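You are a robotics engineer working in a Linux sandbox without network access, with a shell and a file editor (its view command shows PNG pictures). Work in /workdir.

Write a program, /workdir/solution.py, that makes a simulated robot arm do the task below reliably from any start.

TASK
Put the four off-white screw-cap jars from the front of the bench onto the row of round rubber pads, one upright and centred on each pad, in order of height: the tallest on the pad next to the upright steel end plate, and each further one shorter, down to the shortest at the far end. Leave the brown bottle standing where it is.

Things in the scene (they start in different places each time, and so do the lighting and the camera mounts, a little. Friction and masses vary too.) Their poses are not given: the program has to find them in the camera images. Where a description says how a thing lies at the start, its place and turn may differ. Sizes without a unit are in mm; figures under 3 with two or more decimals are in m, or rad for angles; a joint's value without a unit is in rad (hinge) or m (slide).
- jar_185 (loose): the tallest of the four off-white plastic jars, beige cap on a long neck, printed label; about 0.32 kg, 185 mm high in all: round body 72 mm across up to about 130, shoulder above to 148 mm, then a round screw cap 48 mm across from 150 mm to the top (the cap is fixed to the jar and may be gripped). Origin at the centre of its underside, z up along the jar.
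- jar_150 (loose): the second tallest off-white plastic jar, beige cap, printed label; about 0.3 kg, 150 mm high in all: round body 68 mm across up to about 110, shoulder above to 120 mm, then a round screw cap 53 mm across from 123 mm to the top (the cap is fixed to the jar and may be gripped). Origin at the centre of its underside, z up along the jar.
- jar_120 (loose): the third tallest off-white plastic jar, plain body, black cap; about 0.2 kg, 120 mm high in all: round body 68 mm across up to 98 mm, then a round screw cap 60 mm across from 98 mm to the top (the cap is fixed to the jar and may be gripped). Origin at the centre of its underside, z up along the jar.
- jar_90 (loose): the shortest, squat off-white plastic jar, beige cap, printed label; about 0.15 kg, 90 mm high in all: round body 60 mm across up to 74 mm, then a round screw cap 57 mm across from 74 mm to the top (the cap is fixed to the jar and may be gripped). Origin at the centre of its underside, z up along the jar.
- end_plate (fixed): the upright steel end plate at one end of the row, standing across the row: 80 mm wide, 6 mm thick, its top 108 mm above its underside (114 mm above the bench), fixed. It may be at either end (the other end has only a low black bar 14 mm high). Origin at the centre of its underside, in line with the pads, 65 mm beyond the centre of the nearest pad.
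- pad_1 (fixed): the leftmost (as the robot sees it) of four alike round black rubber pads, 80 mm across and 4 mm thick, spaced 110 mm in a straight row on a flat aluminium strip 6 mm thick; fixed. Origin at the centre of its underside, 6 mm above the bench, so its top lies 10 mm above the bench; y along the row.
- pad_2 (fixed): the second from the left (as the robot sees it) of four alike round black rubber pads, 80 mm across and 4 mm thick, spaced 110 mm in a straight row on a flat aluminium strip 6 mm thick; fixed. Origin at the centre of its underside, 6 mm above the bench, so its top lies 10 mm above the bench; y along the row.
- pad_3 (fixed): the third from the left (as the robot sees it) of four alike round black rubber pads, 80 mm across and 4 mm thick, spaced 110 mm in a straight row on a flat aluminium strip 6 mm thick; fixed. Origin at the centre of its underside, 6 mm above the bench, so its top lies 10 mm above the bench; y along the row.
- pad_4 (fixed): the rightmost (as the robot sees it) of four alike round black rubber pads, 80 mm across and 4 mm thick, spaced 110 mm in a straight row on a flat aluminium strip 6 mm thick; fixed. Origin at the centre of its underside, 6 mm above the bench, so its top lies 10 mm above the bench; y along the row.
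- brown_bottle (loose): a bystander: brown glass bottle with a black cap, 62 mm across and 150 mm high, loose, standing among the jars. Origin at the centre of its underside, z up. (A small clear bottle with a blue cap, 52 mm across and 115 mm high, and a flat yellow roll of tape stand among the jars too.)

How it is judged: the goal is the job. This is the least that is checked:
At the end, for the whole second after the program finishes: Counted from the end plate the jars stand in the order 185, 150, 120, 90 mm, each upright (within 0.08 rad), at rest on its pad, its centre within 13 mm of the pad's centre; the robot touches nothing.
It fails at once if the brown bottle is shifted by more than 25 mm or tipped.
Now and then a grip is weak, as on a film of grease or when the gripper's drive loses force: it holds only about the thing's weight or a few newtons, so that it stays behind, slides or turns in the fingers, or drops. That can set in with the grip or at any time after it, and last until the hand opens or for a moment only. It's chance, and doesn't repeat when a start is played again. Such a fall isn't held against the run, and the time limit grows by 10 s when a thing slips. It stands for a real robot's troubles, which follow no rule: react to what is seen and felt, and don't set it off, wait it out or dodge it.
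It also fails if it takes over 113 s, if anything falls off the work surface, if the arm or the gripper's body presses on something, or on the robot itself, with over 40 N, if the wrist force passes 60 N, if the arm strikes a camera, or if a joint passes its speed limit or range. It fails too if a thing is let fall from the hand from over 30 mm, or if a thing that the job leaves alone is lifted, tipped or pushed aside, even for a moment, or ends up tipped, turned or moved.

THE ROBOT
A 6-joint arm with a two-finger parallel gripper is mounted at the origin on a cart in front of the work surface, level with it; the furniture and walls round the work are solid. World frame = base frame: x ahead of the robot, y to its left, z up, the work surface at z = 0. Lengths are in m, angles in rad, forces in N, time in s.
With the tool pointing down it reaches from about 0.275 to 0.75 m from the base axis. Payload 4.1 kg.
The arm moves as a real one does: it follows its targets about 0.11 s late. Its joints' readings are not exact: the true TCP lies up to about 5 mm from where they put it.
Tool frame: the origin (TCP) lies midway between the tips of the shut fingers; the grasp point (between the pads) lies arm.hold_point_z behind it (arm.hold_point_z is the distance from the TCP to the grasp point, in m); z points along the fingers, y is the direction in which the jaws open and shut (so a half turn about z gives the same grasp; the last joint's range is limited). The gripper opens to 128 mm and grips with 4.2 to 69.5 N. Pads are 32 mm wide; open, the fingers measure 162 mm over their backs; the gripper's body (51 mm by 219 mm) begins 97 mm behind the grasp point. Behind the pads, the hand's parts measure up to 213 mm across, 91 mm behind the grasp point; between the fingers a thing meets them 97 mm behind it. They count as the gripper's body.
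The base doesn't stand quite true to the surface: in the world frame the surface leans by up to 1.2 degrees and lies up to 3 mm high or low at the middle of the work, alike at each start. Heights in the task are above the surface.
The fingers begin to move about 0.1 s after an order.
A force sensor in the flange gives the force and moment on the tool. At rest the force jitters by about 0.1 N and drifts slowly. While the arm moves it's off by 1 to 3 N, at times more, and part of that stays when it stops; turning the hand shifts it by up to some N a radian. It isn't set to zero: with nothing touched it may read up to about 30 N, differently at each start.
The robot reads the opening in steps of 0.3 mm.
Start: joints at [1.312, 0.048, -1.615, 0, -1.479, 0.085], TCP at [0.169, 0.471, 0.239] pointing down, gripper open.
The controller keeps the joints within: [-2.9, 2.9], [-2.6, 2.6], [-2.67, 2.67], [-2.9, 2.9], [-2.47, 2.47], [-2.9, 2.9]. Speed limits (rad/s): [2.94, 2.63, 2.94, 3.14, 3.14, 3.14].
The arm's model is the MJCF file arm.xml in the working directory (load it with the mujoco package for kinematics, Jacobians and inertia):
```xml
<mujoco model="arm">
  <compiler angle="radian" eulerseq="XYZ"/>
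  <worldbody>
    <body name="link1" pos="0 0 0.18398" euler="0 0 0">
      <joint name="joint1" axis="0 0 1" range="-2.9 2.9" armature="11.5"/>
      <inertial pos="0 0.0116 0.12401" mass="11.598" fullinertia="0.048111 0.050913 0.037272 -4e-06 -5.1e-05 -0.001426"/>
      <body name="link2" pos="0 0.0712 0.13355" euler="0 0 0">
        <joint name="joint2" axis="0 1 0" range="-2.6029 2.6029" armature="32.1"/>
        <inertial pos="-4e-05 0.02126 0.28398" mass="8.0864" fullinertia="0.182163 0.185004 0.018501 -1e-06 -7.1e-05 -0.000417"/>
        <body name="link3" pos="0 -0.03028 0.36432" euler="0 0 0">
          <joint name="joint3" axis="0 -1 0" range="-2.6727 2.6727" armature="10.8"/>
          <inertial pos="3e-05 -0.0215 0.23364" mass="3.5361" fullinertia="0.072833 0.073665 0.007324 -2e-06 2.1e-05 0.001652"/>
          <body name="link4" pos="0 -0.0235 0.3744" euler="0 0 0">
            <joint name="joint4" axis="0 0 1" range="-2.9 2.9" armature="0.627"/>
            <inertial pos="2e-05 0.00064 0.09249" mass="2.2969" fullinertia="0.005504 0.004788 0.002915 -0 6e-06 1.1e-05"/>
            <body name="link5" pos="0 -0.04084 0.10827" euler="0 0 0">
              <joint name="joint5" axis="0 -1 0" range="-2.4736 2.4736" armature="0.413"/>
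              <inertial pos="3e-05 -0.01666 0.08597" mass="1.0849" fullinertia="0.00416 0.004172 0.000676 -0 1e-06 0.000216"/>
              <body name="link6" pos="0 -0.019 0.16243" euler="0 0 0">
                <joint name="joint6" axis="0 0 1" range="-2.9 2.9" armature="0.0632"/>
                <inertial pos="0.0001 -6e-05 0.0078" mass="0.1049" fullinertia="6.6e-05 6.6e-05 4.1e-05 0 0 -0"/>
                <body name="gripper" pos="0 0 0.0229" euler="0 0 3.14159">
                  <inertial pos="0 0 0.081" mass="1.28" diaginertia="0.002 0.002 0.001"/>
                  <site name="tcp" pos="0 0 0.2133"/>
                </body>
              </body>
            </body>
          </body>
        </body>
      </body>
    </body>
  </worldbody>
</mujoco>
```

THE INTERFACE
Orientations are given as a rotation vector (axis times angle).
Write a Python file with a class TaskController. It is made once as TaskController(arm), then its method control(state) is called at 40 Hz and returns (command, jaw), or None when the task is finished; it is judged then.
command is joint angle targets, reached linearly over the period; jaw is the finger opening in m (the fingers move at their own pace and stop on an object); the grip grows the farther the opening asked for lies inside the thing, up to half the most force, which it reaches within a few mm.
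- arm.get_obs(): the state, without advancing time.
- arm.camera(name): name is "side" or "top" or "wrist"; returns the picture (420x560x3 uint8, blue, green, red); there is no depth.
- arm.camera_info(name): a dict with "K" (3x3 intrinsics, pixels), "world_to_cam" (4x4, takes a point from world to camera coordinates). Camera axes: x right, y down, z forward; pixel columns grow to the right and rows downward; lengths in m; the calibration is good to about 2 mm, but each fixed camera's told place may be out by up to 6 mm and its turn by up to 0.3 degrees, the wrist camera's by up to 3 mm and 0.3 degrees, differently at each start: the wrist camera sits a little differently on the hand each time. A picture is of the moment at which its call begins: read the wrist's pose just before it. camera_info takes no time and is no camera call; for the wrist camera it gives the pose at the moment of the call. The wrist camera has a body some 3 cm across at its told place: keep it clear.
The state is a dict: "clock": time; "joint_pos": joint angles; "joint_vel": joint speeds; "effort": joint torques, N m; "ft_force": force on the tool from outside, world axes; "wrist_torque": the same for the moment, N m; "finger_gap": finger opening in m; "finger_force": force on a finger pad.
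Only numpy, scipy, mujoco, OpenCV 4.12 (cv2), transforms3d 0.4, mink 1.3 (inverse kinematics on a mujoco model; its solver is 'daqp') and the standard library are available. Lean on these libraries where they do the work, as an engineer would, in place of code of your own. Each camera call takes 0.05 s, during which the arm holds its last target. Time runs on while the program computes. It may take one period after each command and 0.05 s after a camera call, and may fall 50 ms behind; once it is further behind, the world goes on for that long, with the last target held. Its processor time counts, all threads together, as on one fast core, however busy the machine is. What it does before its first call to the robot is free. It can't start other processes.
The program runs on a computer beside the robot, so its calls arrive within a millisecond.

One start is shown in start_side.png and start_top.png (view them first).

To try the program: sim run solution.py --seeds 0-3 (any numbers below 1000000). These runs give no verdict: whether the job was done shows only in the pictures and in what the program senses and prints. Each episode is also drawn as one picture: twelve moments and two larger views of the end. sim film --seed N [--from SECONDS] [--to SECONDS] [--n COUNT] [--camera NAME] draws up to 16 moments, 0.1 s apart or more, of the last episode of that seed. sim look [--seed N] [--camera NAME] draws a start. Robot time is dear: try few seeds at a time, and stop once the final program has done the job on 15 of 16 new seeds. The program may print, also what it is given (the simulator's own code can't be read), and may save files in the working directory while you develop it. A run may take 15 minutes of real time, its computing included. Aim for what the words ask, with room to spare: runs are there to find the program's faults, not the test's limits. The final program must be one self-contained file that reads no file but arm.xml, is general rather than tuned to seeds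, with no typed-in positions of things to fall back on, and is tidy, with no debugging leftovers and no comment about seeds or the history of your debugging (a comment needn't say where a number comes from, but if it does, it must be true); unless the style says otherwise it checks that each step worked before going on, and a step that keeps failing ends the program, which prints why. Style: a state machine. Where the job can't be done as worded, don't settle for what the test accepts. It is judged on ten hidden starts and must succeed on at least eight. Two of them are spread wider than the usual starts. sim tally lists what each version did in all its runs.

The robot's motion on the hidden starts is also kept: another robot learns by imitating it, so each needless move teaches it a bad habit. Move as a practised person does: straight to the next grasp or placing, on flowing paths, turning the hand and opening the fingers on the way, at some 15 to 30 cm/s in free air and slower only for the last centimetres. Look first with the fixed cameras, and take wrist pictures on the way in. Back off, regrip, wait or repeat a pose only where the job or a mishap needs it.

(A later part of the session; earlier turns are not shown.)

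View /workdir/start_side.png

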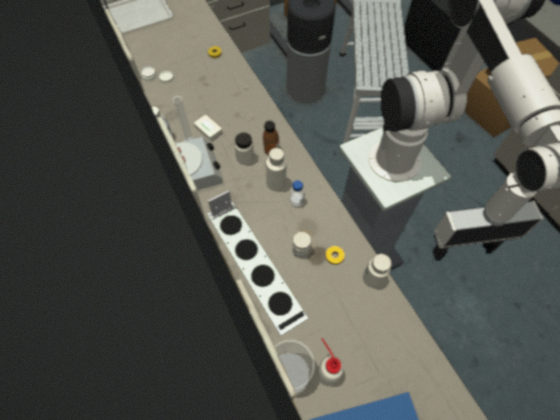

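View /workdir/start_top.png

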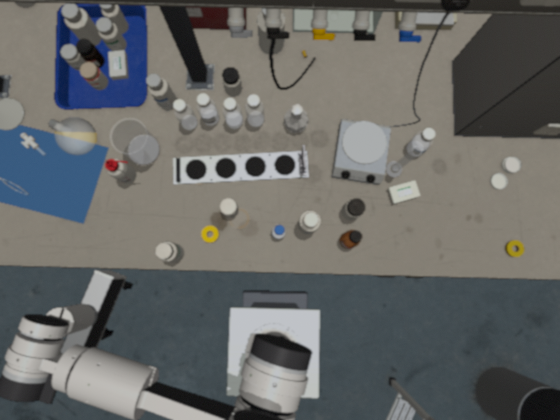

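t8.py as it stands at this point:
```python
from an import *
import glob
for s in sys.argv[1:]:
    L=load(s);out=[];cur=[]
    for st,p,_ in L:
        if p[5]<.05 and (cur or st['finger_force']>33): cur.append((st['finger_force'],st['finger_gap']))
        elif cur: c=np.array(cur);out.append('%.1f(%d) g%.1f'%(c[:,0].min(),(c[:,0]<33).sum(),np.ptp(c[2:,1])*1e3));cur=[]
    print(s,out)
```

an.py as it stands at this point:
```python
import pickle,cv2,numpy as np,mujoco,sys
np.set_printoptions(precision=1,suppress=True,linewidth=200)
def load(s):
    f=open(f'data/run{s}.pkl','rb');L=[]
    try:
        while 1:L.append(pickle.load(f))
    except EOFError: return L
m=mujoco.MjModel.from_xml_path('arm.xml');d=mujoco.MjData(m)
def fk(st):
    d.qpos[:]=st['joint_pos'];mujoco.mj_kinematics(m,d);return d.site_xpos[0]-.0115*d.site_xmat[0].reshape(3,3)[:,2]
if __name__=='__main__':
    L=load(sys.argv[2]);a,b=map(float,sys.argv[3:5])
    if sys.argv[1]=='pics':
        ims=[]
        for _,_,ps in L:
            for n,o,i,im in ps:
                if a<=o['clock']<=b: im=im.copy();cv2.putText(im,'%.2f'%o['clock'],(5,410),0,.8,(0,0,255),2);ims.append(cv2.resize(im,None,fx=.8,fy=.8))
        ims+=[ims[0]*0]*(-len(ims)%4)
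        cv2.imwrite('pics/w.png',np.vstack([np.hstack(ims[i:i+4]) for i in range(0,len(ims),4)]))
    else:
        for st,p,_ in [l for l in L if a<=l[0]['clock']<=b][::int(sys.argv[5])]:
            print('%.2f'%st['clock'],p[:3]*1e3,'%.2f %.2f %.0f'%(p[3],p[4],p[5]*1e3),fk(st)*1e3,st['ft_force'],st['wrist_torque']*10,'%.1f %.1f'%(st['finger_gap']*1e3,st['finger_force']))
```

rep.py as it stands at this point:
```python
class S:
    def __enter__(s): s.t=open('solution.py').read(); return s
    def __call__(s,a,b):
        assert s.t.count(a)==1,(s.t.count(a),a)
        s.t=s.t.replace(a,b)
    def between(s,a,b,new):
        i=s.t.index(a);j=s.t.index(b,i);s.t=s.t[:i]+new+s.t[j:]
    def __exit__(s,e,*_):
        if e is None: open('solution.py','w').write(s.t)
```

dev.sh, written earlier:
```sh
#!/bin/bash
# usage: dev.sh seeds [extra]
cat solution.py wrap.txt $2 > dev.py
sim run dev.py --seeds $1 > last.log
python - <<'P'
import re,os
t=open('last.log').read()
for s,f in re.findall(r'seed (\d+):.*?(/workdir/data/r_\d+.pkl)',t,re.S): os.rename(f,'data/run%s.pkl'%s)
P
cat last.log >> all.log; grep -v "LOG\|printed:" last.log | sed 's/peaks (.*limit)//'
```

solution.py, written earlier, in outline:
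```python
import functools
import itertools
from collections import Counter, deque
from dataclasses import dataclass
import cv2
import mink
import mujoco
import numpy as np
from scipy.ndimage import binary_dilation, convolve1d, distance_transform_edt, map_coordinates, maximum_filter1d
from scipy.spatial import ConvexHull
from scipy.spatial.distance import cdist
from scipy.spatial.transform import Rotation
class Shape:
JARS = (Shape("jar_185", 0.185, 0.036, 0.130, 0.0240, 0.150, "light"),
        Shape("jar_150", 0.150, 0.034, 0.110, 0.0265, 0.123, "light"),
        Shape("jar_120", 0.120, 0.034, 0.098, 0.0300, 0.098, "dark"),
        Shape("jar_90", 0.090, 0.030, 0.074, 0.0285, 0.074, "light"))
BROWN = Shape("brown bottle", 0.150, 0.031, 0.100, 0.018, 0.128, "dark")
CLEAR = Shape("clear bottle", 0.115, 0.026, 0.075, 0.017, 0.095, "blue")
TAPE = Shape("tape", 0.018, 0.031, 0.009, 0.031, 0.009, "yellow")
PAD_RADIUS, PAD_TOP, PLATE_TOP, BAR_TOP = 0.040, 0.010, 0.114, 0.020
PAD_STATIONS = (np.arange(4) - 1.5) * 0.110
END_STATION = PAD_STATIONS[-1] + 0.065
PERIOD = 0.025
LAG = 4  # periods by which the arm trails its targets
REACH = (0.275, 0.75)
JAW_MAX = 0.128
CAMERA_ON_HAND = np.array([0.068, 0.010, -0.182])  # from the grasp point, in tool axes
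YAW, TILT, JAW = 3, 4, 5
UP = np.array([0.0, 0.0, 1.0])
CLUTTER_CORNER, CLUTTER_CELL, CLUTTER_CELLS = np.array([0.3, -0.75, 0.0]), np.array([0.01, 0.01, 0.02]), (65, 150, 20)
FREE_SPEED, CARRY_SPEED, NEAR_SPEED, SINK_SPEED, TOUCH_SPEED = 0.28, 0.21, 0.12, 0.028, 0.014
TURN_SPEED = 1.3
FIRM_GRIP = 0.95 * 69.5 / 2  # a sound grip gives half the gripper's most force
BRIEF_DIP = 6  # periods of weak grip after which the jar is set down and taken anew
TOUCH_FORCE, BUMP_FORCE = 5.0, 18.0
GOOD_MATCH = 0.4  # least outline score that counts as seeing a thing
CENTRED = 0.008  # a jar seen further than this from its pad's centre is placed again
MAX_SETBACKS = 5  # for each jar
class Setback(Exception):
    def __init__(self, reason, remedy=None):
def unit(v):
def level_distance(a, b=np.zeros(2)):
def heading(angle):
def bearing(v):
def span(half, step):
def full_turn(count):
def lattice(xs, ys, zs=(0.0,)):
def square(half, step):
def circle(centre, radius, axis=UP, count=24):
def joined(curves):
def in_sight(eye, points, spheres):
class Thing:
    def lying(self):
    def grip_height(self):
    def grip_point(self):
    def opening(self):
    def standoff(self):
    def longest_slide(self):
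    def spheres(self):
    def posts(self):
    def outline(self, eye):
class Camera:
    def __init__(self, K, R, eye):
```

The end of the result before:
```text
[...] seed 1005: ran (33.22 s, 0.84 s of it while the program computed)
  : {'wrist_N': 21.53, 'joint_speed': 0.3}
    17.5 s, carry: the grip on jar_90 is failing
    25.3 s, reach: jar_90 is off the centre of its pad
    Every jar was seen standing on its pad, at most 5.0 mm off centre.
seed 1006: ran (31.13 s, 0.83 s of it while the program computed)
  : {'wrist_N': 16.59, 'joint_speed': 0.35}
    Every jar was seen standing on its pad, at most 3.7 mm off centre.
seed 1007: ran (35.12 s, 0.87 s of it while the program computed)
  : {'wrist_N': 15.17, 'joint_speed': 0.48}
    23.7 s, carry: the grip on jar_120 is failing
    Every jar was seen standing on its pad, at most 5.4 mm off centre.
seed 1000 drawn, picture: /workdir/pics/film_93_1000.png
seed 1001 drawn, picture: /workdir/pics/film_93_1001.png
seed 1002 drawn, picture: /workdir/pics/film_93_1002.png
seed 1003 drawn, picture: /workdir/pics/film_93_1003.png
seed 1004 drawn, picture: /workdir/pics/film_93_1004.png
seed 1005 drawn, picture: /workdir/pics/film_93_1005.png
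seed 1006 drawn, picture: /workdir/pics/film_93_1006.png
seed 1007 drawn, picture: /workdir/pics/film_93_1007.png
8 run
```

```bash
cd /workdir; ./dev.sh 1002,1004,1005,1007 | grep -v drawn; python t8.py 1002 1004 1005 1007
```

```text
seed 1002: ran (38.93 s, 1.03 s of it while the program computed)
  : {'wrist_N': 20.81, 'joint_speed': 0.5}
      2.83 jar_90 [0.463 0.212 0.   ] [0.72] [ 0.   0.  -7.5]  
      touch -2.4 rise 33 padscore 0.95 [-1.3 -2.1  2.3]
      8.11 jar_90 [ 0.599 -0.009  0.01 ] [0.72 0.98] [-1.6  8.3  3.7]  PADERR 7.2
      8.73 jar_150 [ 0.577 -0.161 -0.001] [0.66] [-10.8  -6.2  -8.4]  
      touch 3.6 rise 61 padscore 0.98 [-1.7  9.5 12.3]
      14.46 jar_150 [0.606 0.215 0.012] [0.77 0.96] [-5.2  0.7 -3. ]  PADERR 3.9
      15.88 jar_120 [0.375 0.26  0.001] [0.82] [-5.8  1.9 -2.4]  
      touch -0.4 rise 187 padscore 0.98 [-1.1  9.5 12.6]
      22.71 jar_120 [0.599 0.101 0.012] [0.81 0.96] [ 0.3 -0.4 -1.7]  PADERR 2.0
      23.46 jar_90 [ 0.598 -0.001  0.01 ] [0.67 0.99] [ 1.2 -4.1 -3.9]  PADERR 6.4
      touch 0.6 rise 24 padscore 0.98 [-1.3  9.7 13. ]
      26.91 jar_90 [ 0.596 -0.007  0.009] [0.73 0.99] [-1.4  2.8  3.2]  PADERR 4.0
      28.38 jar_185 [ 0.528 -0.358 -0.006] [0.7] [-10.5  -8.6  -5.5]  
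      touch -0.1 rise 194 padscore 0.98 [-1.9  9.3 12.5]
      37.58 jar_185 [0.606 0.323 0.013] [0.73 0.  ] [-3.   2.  -5.5]  PADERR 3.6
    Every jar was seen standing on its pad, at most 4.2 mm off centre.
seed 1004: ran (35.18 s, 0.88 s of it while the program computed)
  : {'wrist_N': 16.3, 'joint_speed': 0.35}
      2.23 jar_185 [0.432 0.346 0.   ] [0.62] [ 0.   0.  -0.6]  
      touch 0.3 rise 140 padscore 0.0 [-0.1  1.1 -0.7]
      8.68 jar_185 [0.645 0.238 0.01 ] [0.63 0.81] [-0.8 -0.2 -1.3]  PADERR 0.8
      9.93 jar_90 [ 0.475 -0.014  0.   ] [0.64] [-1.   2.9 -6. ]  
      touch 3.3 rise 44 padscore 0.98 [-1.1  2.7  2.2]
      14.88 jar_90 [ 0.634 -0.093  0.009] [0.64 0.98] [-1.7 -1.  -2.9]  PADERR 1.8
      16.32 jar_150 [ 0.432 -0.377 -0.002] [0.61] [-6.2 -2.8 -8. ]  
      touch 3.1 rise 65 padscore 0.98 [-1.9  8.2 11.4]
      22.82 jar_150 [0.64  0.126 0.011] [0.61 0.98] [-9.4  0.7 -3.5]  PADERR 9.5
    22.8 s, reach: jar_150 is off the centre of its pad
      22.98 jar_150 [0.631 0.127 0.011] [0.66 0.98] [ 4.1 -0.2 -4.1]  PADERR 5.4
      23.12 jar_150 [0.635 0.126 0.011] [0.67 0.98] [ 3.9  1.1 -2.1]  PADERR 1.9
      23.27 jar_150 [0.639 0.127 0.011] [0.72 0.99] [-2.7 -0.7 -3.6]  PADERR 4.3
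      23.43 jar_150 [0.636 0.127 0.011] [0.65 0.98] [-1.8 -0.5 -4.5]  PADERR 6.1
      24.65 jar_120 [ 0.413  0.203 -0.   ] [0.78] [-0.9 -2.4 -1.8]  
    26.1 s, carry: the grip on jar_120 is failing
      27.65 jar_120 [ 0.412  0.2   -0.   ] [0.75] [-0.3 -1.2 -2.3]  
      27.80 jar_120 [ 0.412  0.199 -0.   ] [0.76] [ 0.3 -0.1 -0.7]  
      27.80 jar_120 [ 0.412  0.199 -0.   ] [0.73] [-0.2 -0.2 -2. ]  
      touch -0.3 rise 33 padscore 0.98 [-1.6  8.5 11.4]
      33.67 jar_120 [0.636 0.016 0.01 ] [0.75 0.97] [ 0.2 -0.2 -2. ]  PADERR 0.7
      33.83 jar_120 [0.636 0.015 0.01 ] [0.76 0.97] [-0.2  0.3 -2.8]  PADERR 0.3
    Every jar was seen standing on its pad, at most 4.8 mm off centre.
seed 1005: ran (30.67 s, 0.87 s of it while the program computed)
  : {'wrist_N': 21.2, 'joint_speed': 0.3}
      2.12 jar_120 [0.42  0.409 0.   ] [0.81] [0.  0.  1.1]  
      touch -1.4 rise 37 padscore 0.97 [-2.  -3.8  5. ]
      8.14 jar_120 [0.6   0.044 0.009] [0.7  0.98] [-0.4 -1.4  0.5]  PADERR 3.0
      8.87 jar_185 [0.475 0.161 0.   ] [0.55] [-4.8  2.8 -6.6]  
      touch 3.7 rise 33 padscore 0.95 [-3.2 11.4 12.3]
      13.29 jar_185 [0.597 0.266 0.01 ] [0.62 0.99] [2.7 0.2 4.5]  PADERR 6.6
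      16.04 jar_90 [ 0.439 -0.442 -0.01 ] [0.66] [-7.5 -5.6 -7.2]  
      touch -1.0 rise 144 padscore 0.98 [-4.6 10.7 12.1]
      22.54 jar_90 [ 0.604 -0.065  0.006] [0.56 0.98] [ 9.9 13.1 -4.6]  PADERR 16.7
    22.5 s, reach: jar_90 is off the centre of its pad
      22.69 jar_90 [ 0.614 -0.052  0.006] [0.59 0.98] [-0.1 -0.7 -1.4]  PADERR 16.3
      22.84 jar_90 [ 0.614 -0.053  0.007] [0.62 0.98] [-6.4 -7.6  2.1]  PADERR 7.2
      22.99 jar_90 [ 0.608 -0.061  0.007] [0.67 0.98] [0.3 0.3 2. ]  PADERR 7.3
      23.94 jar_150 [ 0.43  -0.02  -0.005] [0.55] [-8.3 -0.8  0.2]  
      touch -0.2 rise 36 padscore 0.95 [-3.4 10.9 11.5]
      29.32 jar_150 [0.6   0.155 0.01 ] [0.57 0.89] [0.8 1.3 0.9]  PADERR 2.3
    Every jar was seen standing on its pad, at most 6.0 mm off centre.
seed 1007: ran (31.22 s, 0.89 s of it while the program computed)
  : {'wrist_N': 16.94, 'joint_speed': 0.48}
      3.37 jar_150 [ 0.505 -0.025  0.   ] [0.72] [  0.    0.  -11.7]  
      touch 2.1 rise 33 padscore 0.88 [-4.8  8.7  6.2]
      7.79 jar_150 [0.645 0.062 0.007] [0.69 0.96] [-2.5  1.  -3.2]  PADERR 2.5
      8.87 jar_90 [ 0.513  0.099 -0.004] [0.63] [-0.3 -1.2 -4.3]  
      touch 1.1 rise 35 padscore 0.98 [-5.1  9.1 12.6]
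      13.47 jar_90 [0.657 0.279 0.01 ] [0.66 0.93] [-1.2 -1.3 -1.5]  PADERR 1.0
      14.77 jar_185 [ 0.431  0.301 -0.002] [0.65] [ 1.2 -1.7 -3.5]  
      touch 0.5 rise 33 padscore 0.96 [-5.9  9.2 13.1]
      20.87 jar_185 [ 0.638 -0.049  0.005] [0.74 0.96] [-1.7  1.1 -2.5]  PADERR 1.0
      22.29 jar_120 [ 0.453 -0.337 -0.011] [0.73] [-2.9 -1.5  2.9]  
      touch -0.3 rise 179 padscore 0.93 [-5.3  8.7 12.4]
      29.87 jar_120 [0.653 0.171 0.008] [0.79 0.96] [-0.3  1.  -0. ]  PADERR 0.4
    Every jar was seen standing on its pad, at most 5.6 mm off centre.
4 run
1002 ['34.7(0) g0.0', '34.6(0) g0.0', '34.7(0) g0.0', '34.7(0) g0.0', '34.5(0) g0.0']
1004 ['34.5(0) g0.0', '20.5(1) g0.3', '34.7(0) g0.0', '5.1(30) g7.7', '34.7(0) g0.0']
1005 ['34.7(0) g0.0', '34.7(0) g0.5', '34.7(0) g0.0', '34.7(0) g0.0']
1007 ['34.7(0) g0.0', '34.7(0) g0.0', '34.6(0) g0.0', '34.7(0) g0.0']
```

```bash
cd /workdir; python an.py pics 1002 2 8.3; cp pics/w.png pics/a.png; python an.py pics 1004 16 23.2; cp pics/w.png pics/b.png; python an.py pics 1005 16 23.2; python -c "
import cv2,numpy as np
cv2.imwrite('pics/w.png',np.vstack([cv2.imread('pics/%s.png'%n) for n in 'abw']))"; python an.py log 1004 21.9 22.85 2; echo; python an.py log 1005 21.6 22.6 2; echo; python an.py log 1002 7.2 8.15 3
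```

View /workdir/pics/w.png

```text
21.90 [640.4 125.9 108.1] 2.09 0.00 41 [640.5 125.7 109.8] [ 1.6 -2.   3.3] [ 0.9  0.2 -0.3] 66.3 34.7
21.95 [640.4 125.9 107.4] 2.09 0.00 41 [640.5 125.8 109.2] [ 1.5 -1.7  3.2] [ 0.8  0.1 -0.2] 66.3 34.7
22.00 [640.4 125.9 106.7] 2.09 0.00 41 [640.5 125.9 108.5] [ 1.7 -2.   2.7] [ 0.9  0.1 -0.2] 66.3 34.7
22.05 [640.4 125.9 106. ] 2.09 0.00 41 [640.5 125.9 107.8] [ 1.9 -1.8  5.5] [ 1.1  0.4 -0.3] 66.3 34.7
22.10 [640.4 125.9 107.7] 2.09 0.00 100 [640.5 125.8 107.7] [-0.4 -3.  23.9] [ 0.2  6.5 -0.3] 66.3 34.8
22.15 [640.4 125.9 107.7] 2.09 0.00 100 [640.6 125.7 107.7] [-0.7 -2.7 21.1] [-0.3  8.1 -0.4] 66.3 34.8
22.20 [640.4 125.9 107.7] 2.09 0.00 100 [640.7 125.7 107.7] [ 3.4 -1.5  6.2] [ 1.5 -0.8 -0.3] 67.8 0.0
22.25 [640.4 125.9 107.7] 2.09 0.00 100 [640.7 125.8 107.7] [ 2.6 -1.9  6.6] [ 1.1 -0.  -0.2] 75.0 0.0
22.30 [640.4 125.9 107.9] 2.09 0.00 100 [640.7 125.7 107.7] [ 2.3 -2.   6.1] [ 0.9  0.1 -0.2] 84.2 0.0
22.35 [640.4 125.9 108.7] 2.09 0.00 100 [640.7 125.7 107.7] [ 2.3 -2.1  6.1] [ 1.   0.3 -0.3] 93.7 0.0
22.40 [640.4 125.9 110.6] 2.09 0.00 100 [640.7 125.7 107.7] [ 2.2 -1.9  5.8] [ 0.9  0.3 -0.3] 97.8 0.0
22.45 [640.4 125.9 114.3] 2.09 0.00 100 [640.4 125.7 107.7] [ 2.5 -1.6  5.5] [ 1.  -0.  -0.3] 99.3 0.0
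22.50 [640.4 125.9 120.2] 2.09 0.00 100 [639.7 125.5 108.3] [ 1.7 -1.2  5. ] [ 1.   0.2 -0.3] 99.8 0.0
22.55 [640.4 125.9 128.3] 2.09 0.00 100 [638.9 125.3 110.3] [ 1.4 -0.7  5.2] [ 0.9  0.2 -0.2] 99.8 0.0
22.60 [640.4 125.9 138.6] 2.09 0.00 100 [638.3 125.1 114.4] [ 1.2 -0.9  4. ] [ 0.8  0.3 -0.3] 99.8 0.0
22.65 [640.4 125.9 150.7] 2.09 0.00 100 [638.1 125.1 121.1] [-0.1 -0.1  4.3] [ 0.7  0.2 -0.2] 100.1 0.0
22.70 [640.2 126.  163.8] 2.09 0.00 100 [638.3 125.1 130.5] [ 0.4 -0.6  3.7] [ 0.9  0.2 -0.2] 100.1 0.0
22.75 [639.5 126.2 177.3] 2.09 0.00 100 [638.7 125.3 142.3] [1.8 0.7 3.7] [ 0.9  0.1 -0.3] 100.1 0.0
22.80 [637.8 126.8 190.4] 2.09 0.00 100 [639.2 125.5 155.6] [ 3.1 -0.5  4.1] [ 0.8  0.1 -0.2] 100.1 0.0

21.62 [604.3 -65.3  64.8] 0.99 0.00 45 [604.3 -65.2  66.5] [ 9.4 -1.5 -2.9] [ 0.6  5.7 -0.9] 57.6 34.7
21.67 [604.3 -65.3  64.1] 0.99 0.00 45 [604.4 -65.2  66. ] [ 8.9 -1.8 -2.3] [ 0.7  5.2 -1. ] 57.6 34.7
21.72 [604.3 -65.3  63.4] 0.99 0.00 45 [604.5 -65.2  65.4] [ 9.1 -1.6 -2.5] [ 0.7  5.4 -1. ] 57.6 34.7
21.77 [604.3 -65.3  62.7] 0.99 0.00 45 [604.5 -65.2  64.7] [ 9.3 -1.4 -2.7] [ 0.7  5.3 -1. ] 57.6 34.7
21.82 [604.3 -65.3  62. ] 0.99 0.00 45 [604.5 -65.2  64. ] [10.  -1.  -2.2] [ 0.6  5.4 -1.1] 57.6 34.7
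21.87 [604.3 -65.3  63.3] 0.99 0.00 92 [604.4 -65.2  63.3] [ 6.6 -1.5 12.5] [ 1.4 10.9 -0.9] 57.6 34.8
21.92 [604.3 -65.3  63.3] 0.99 0.00 92 [604.5 -65.2  63.2] [ 4.8  0.6 25.3] [ 6.  17.3 -0.9] 57.6 34.8
21.97 [604.3 -65.3  63.3] 0.99 0.00 92 [604.5 -65.2  63.3] [ 5.9 -0.5  9.6] [ 3.1 14.7 -0.9] 57.6 34.8
22.02 [604.3 -65.3  63.3] 0.99 0.00 92 [604.5 -65.2  63.2] [ 9.6 -1.4 -1.5] [ 0.5  5.7 -1. ] 62.2 0.0
22.07 [604.3 -65.3  63.4] 0.99 0.00 92 [604.5 -65.2  63.2] [ 9.4 -1.3 -1.6] [ 0.4  5.7 -0.9] 70.7 0.0
22.12 [604.3 -65.3  63.8] 0.99 0.00 92 [604.4 -65.2  63.2] [ 9.5 -1.  -1.1] [ 0.4  5.6 -0.9] 80.6 0.0
22.17 [604.3 -65.3  65.1] 0.99 0.00 92 [604.4 -65.2  63.2] [ 9.5 -1.  -1.2] [ 0.4  5.5 -0.9] 88.1 0.0
22.22 [604.3 -65.3  67.8] 0.99 0.00 92 [604.4 -65.2  63.2] [ 9.5 -1.1 -1.1] [ 0.4  5.3 -0.9] 90.6 0.0
22.27 [604.3 -65.3  72.5] 0.99 0.00 92 [603.9 -65.2  63.4] [ 9.8 -1.6 -1.6] [ 0.5  5.5 -1. ] 91.4 0.0
22.32 [604.3 -65.3  79.5] 0.99 0.00 92 [602.9 -65.1  64.6] [ 9.2 -1.1 -1.9] [ 0.6  5.4 -1.1] 91.9 0.0
22.37 [604.3 -65.3  88.8] 0.99 0.00 92 [602.  -65.1  67.5] [ 9.1 -1.6 -3.5] [ 0.6  5.5 -0.9] 91.9 0.0
22.42 [604.  -65.2  99.9] 0.99 0.00 92 [601.5 -65.1  72.8] [ 8.1 -2.4 -2.7] [ 0.6  5.4 -1. ] 91.9 0.0
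22.47 [603.2 -65.  112.2] 0.99 0.00 92 [601.5 -65.1  80.9] [ 9.1 -2.4 -4.1] [ 0.3  5.9 -0.9] 91.9 0.0
22.52 [601.3 -64.5 124.7] 0.99 0.00 92 [601.8 -65.1  91.5] [ 9.3 -2.3 -2.6] [ 0.5  5.6 -1. ] 91.9 0.0

7.21 [599.2  -9.   64.9] 1.79 0.00 45 [599.3  -8.9  66.8] [-0.9 -0.3  4.1] [0.  0.4 0.1] 58.4 34.7
7.28 [599.2  -9.   63.8] 1.79 0.00 45 [599.3  -8.9  65.6] [0.1 0.5 3.2] [-0.1  0.3 -0.1] 58.4 34.7
7.36 [599.2  -9.   62.8] 1.79 0.00 45 [599.2  -8.9  64.5] [-0.6  0.1  3.5] [-0.   0.3 -0. ] 58.4 34.7
7.43 [599.2  -9.   64. ] 1.79 0.00 92 [599.3  -9.2  63.9] [-2.8  1.  26.4] [ 3.6  7.8 -0. ] 58.4 34.8
7.51 [599.2  -9.   64. ] 1.79 0.00 92 [599.3  -9.2  64. ] [-4.   0.9 17. ] [ 1.9 11.  -0.1] 58.4 34.8
7.58 [599.2  -9.   64. ] 1.79 0.00 92 [599.4  -9.2  63.9] [0.  0.7 4.7] [ 0.1  0.1 -0. ] 67.1 0.0
7.66 [599.2  -9.   64.5] 1.79 0.00 92 [599.3  -9.2  63.8] [-0.4  0.7  4.2] [0.1 0.4 0. ] 81.4 0.0
7.73 [599.2  -9.   66.9] 1.79 0.00 92 [599.3  -9.2  63.8] [-0.2  0.4  4.3] [ 0.1  0.4 -0. ] 89.9 0.0
7.81 [599.2  -9.   73.2] 1.79 0.00 92 [598.8  -9.2  64. ] [0.1 0.7 4.4] [0.  0.1 0. ] 91.6 0.0
7.88 [599.2  -9.   84.6] 1.79 0.00 92 [597.3  -9.3  66.4] [-0.8  0.4  4.6] [-0.   0.5 -0. ] 91.9 0.0
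7.96 [599.2  -9.2 100.6] 1.79 0.00 92 [596.4  -9.3  73.5] [-0.7 -1.   2.6] [-0.   0.3 -0. ] 91.9 0.0
8.03 [599.  -10.7 119.1] 1.79 0.00 92 [596.6  -9.2  86.6] [ 0.7 -0.8  4. ] [0.1 0.5 0. ] 91.9 0.0
8.11 [598.3 -15.3 137. ] 1.80 0.00 92 [597.6  -9.3 104.7] [ 0.5 -0.4  3.5] [0.4 0.3 0. ] 91.9 0.0
```

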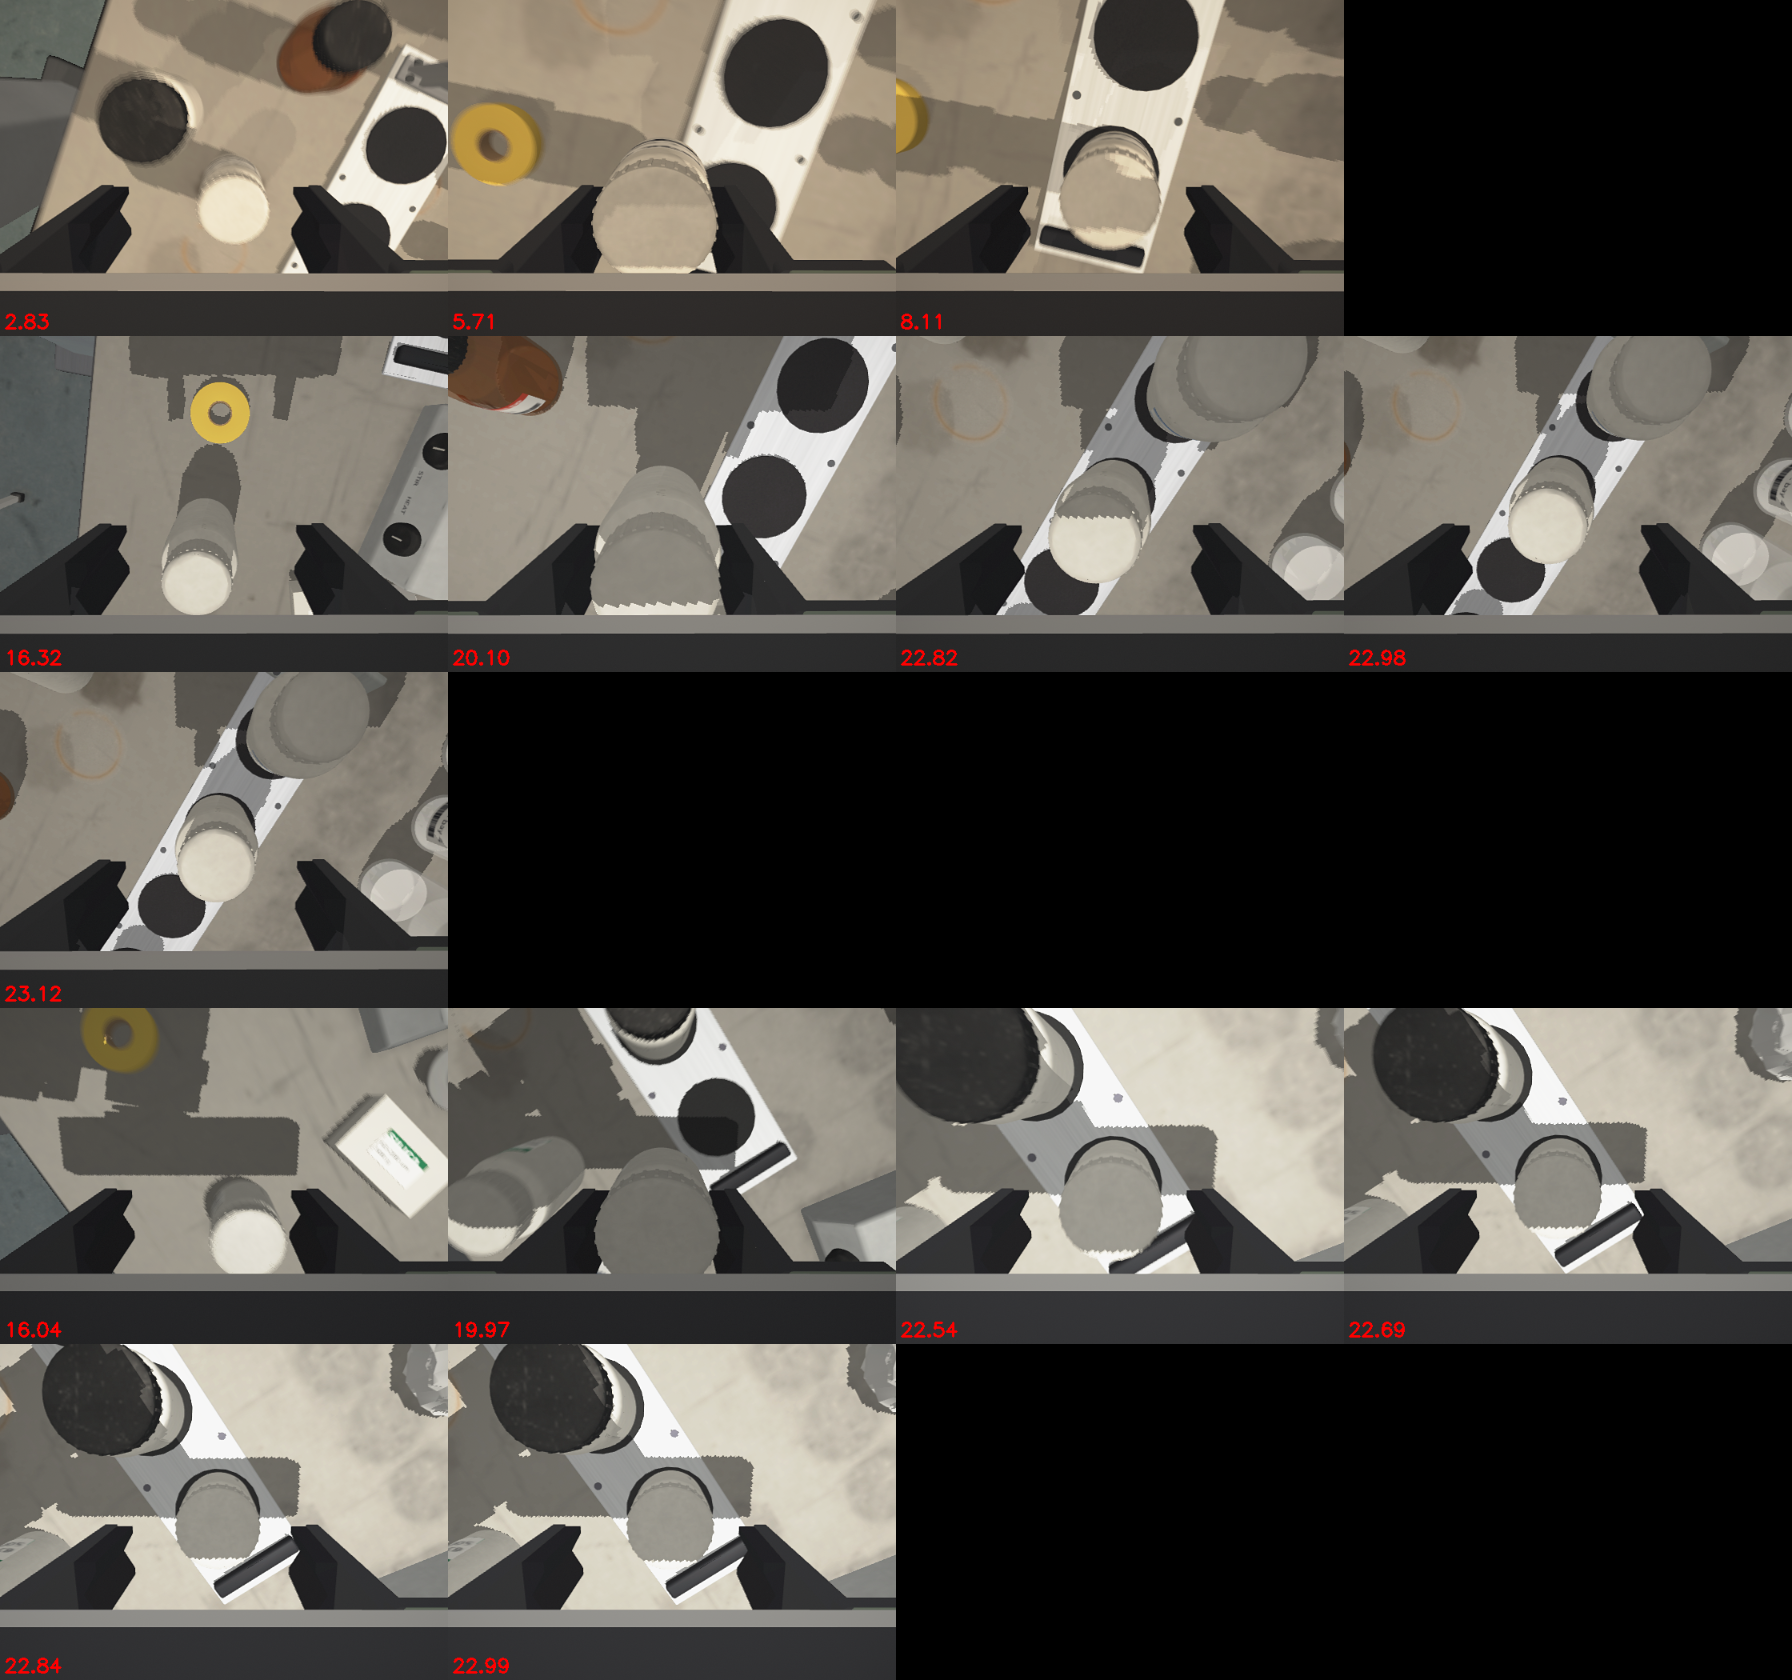

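```bash
cd /workdir; export OMP_NUM_THREADS=1; python - <<'E'
from rep import S
with S() as r:
    r('''    def match(self, points''','''    def blank(self, loop):
        """Forget the edges along a closed curve, so that they cannot pass for another outline."""
        cv2.polylines(self.edges, [self.project(loop).round().astype(np.int32)], True, (0, 0), 9)

    def match(self, points''')
    r('''        if level_distance(found.base, self.scene.pad_of(jar)) < PAD_RADIUS:
            self.refine_pads(view, np.vstack([gripper, found.spheres()]))
''','')
    r('''        view = self.look("wrist")
        if jar.lying:
''','''        view = self.look("wrist")
        if level_distance(jar.base, self.scene.pad_of(jar)) < PAD_RADIUS:
            self.refine_pads(view, np.vstack([gripper, jar.spheres()]))
            view.blank(circle(self.scene.pad_of(jar), PAD_RADIUS)[0])
        if jar.lying:
''')
    r('''            self.scene.pads[:, :2] += shift[:2]
''','''            for other in self.scene.others(self.jar):
                other.base[:2] += shift[:2] * self.scene.on_strip(other.base, 0.0)
            self.scene.pads[:, :2] += shift[:2]
''')
E
cat > t12.py <<'E'
from solution import *
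from an import load
kin=Kinematics(.0115);A=[]
for s in (1002,1004,1005,1007,0,2,7,20,22,23,'E',13):
    rel=None;prev=None;out=[]
    for st,p,pics in load(s):
        if prev is not None and prev[5]<.05 and p[5]>.08: rel=(p,min(JARS,key=lambda j:abs(2*j.cap_radius-.012-prev[5])))
        prev=p
        for n,o,i,im in pics:
            if n!='wrist' or not rel: continue
            j=Thing(rel[1],np.r_[rel[0][:2],0.0065+.0125*rel[0][1]],UP);rel=None;v=View(i,im)
            g=in_world(gripper_spheres(o['finger_gap']),*kin.frame(o['joint_pos']))
            ps,psh=v.refine(*circle(j.base,PAD_RADIUS,count=48),np.vstack([g,j.spheres()])+[0,0,0,.005],.018)
            if ps<.7: psh*=0
            a=v.refine(*j.outline(v.eye),g,.018);v.blank(circle(j.base+psh*[1,1,.3],PAD_RADIUS)[0]);b=v.refine(*j.outline(v.eye),g,.018)
            out.append('%s %.2f/%.1f>%.2f/%.1f'%(j.shape.name[4:],a[0],1e3*level_distance(a[1],psh),b[0],1e3*level_distance(b[1],psh)))
    print(s,' | '.join(out))
E
python t12.py
```

```text
1002 90 0.73/7.3>0.64/6.5 | 150 0.79/3.9>0.62/3.3 | 120 0.80/2.6>0.71/2.3 | 90 0.71/3.9>0.64/3.7 | 185 0.71/3.6>0.56/3.5
1004 185 0.64/0.8>0.54/1.0 | 90 0.61/2.0>0.56/1.8 | 150 0.59/9.1>0.50/9.3 | 120 0.76/7.2>0.53/7.1 | 120 0.75/1.1>0.71/0.6
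1005 120 0.71/2.6>0.65/2.7 | 185 0.63/2.8>0.51/2.5 | 90 0.56/18.0>0.53/7.6 | 150 0.55/2.3>0.48/0.5
1007 150 0.69/1.4>0.62/1.8 | 90 0.67/1.3>0.58/1.2 | 185 0.75/2.1>0.61/2.1 | 120 0.76/1.1>0.67/0.4
0 150 0.75/7.8>0.68/7.8 | 150 0.59/3.9>0.51/4.2 | 150 0.52/4.2>0.50/4.7 | 90 0.66/0.1>0.61/0.1 | 120 0.56/1.8>0.37/3.1 | 120 0.67/1.2>0.59/1.1 | 185 0.66/0.1>0.51/1.5
2 185 0.36/10.7>0.26/19.2 | 185 0.85/1.2>0.69/1.1 | 150 0.71/3.0>0.62/3.0 | 120 0.82/3.1>0.63/2.6 | 90 0.76/2.8>0.68/2.3
7 185 0.62/1.8>0.54/1.7 | 90 0.50/22.2>0.35/21.0 | 90 0.66/2.0>0.61/2.0 | 150 0.69/1.8>0.62/1.2 | 120 0.80/1.5>0.71/0.9
20 185 0.69/0.7>0.58/2.3 | 90 0.68/3.4>0.60/3.0 | 120 0.69/0.6>0.65/1.0 | 150 0.74/3.1>0.58/3.1
22 120 0.77/0.7>0.69/0.8 | 185 0.74/2.3>0.62/2.3 | 150 0.72/2.9>0.64/2.5 | 90 0.65/0.8>0.62/1.0
23 90 0.70/2.5>0.65/2.3 | 185 0.72/0.6>0.57/0.5 | 120 0.79/0.6>0.73/0.4 | 150 0.69/1.8>0.58/1.7
E 90 0.65/7.1>0.60/6.4 | 90 0.63/15.3>0.59/15.3 | 90 0.67/1.4>0.63/1.5 | 185 0.75/2.2>0.58/2.1 | 120 0.75/4.9>0.69/5.0 | 150 0.66/2.7>0.53/2.8
13 120 0.52/14.0>0.48/14.1 | 120 0.66/7.4>0.51/7.2 | 120 0.69/1.3>0.64/1.0 | 185 0.64/0.4>0.50/1.0 | 90 0.60/3.2>0.58/3.2 | 150 0.63/2.7>0.54/2.4
```

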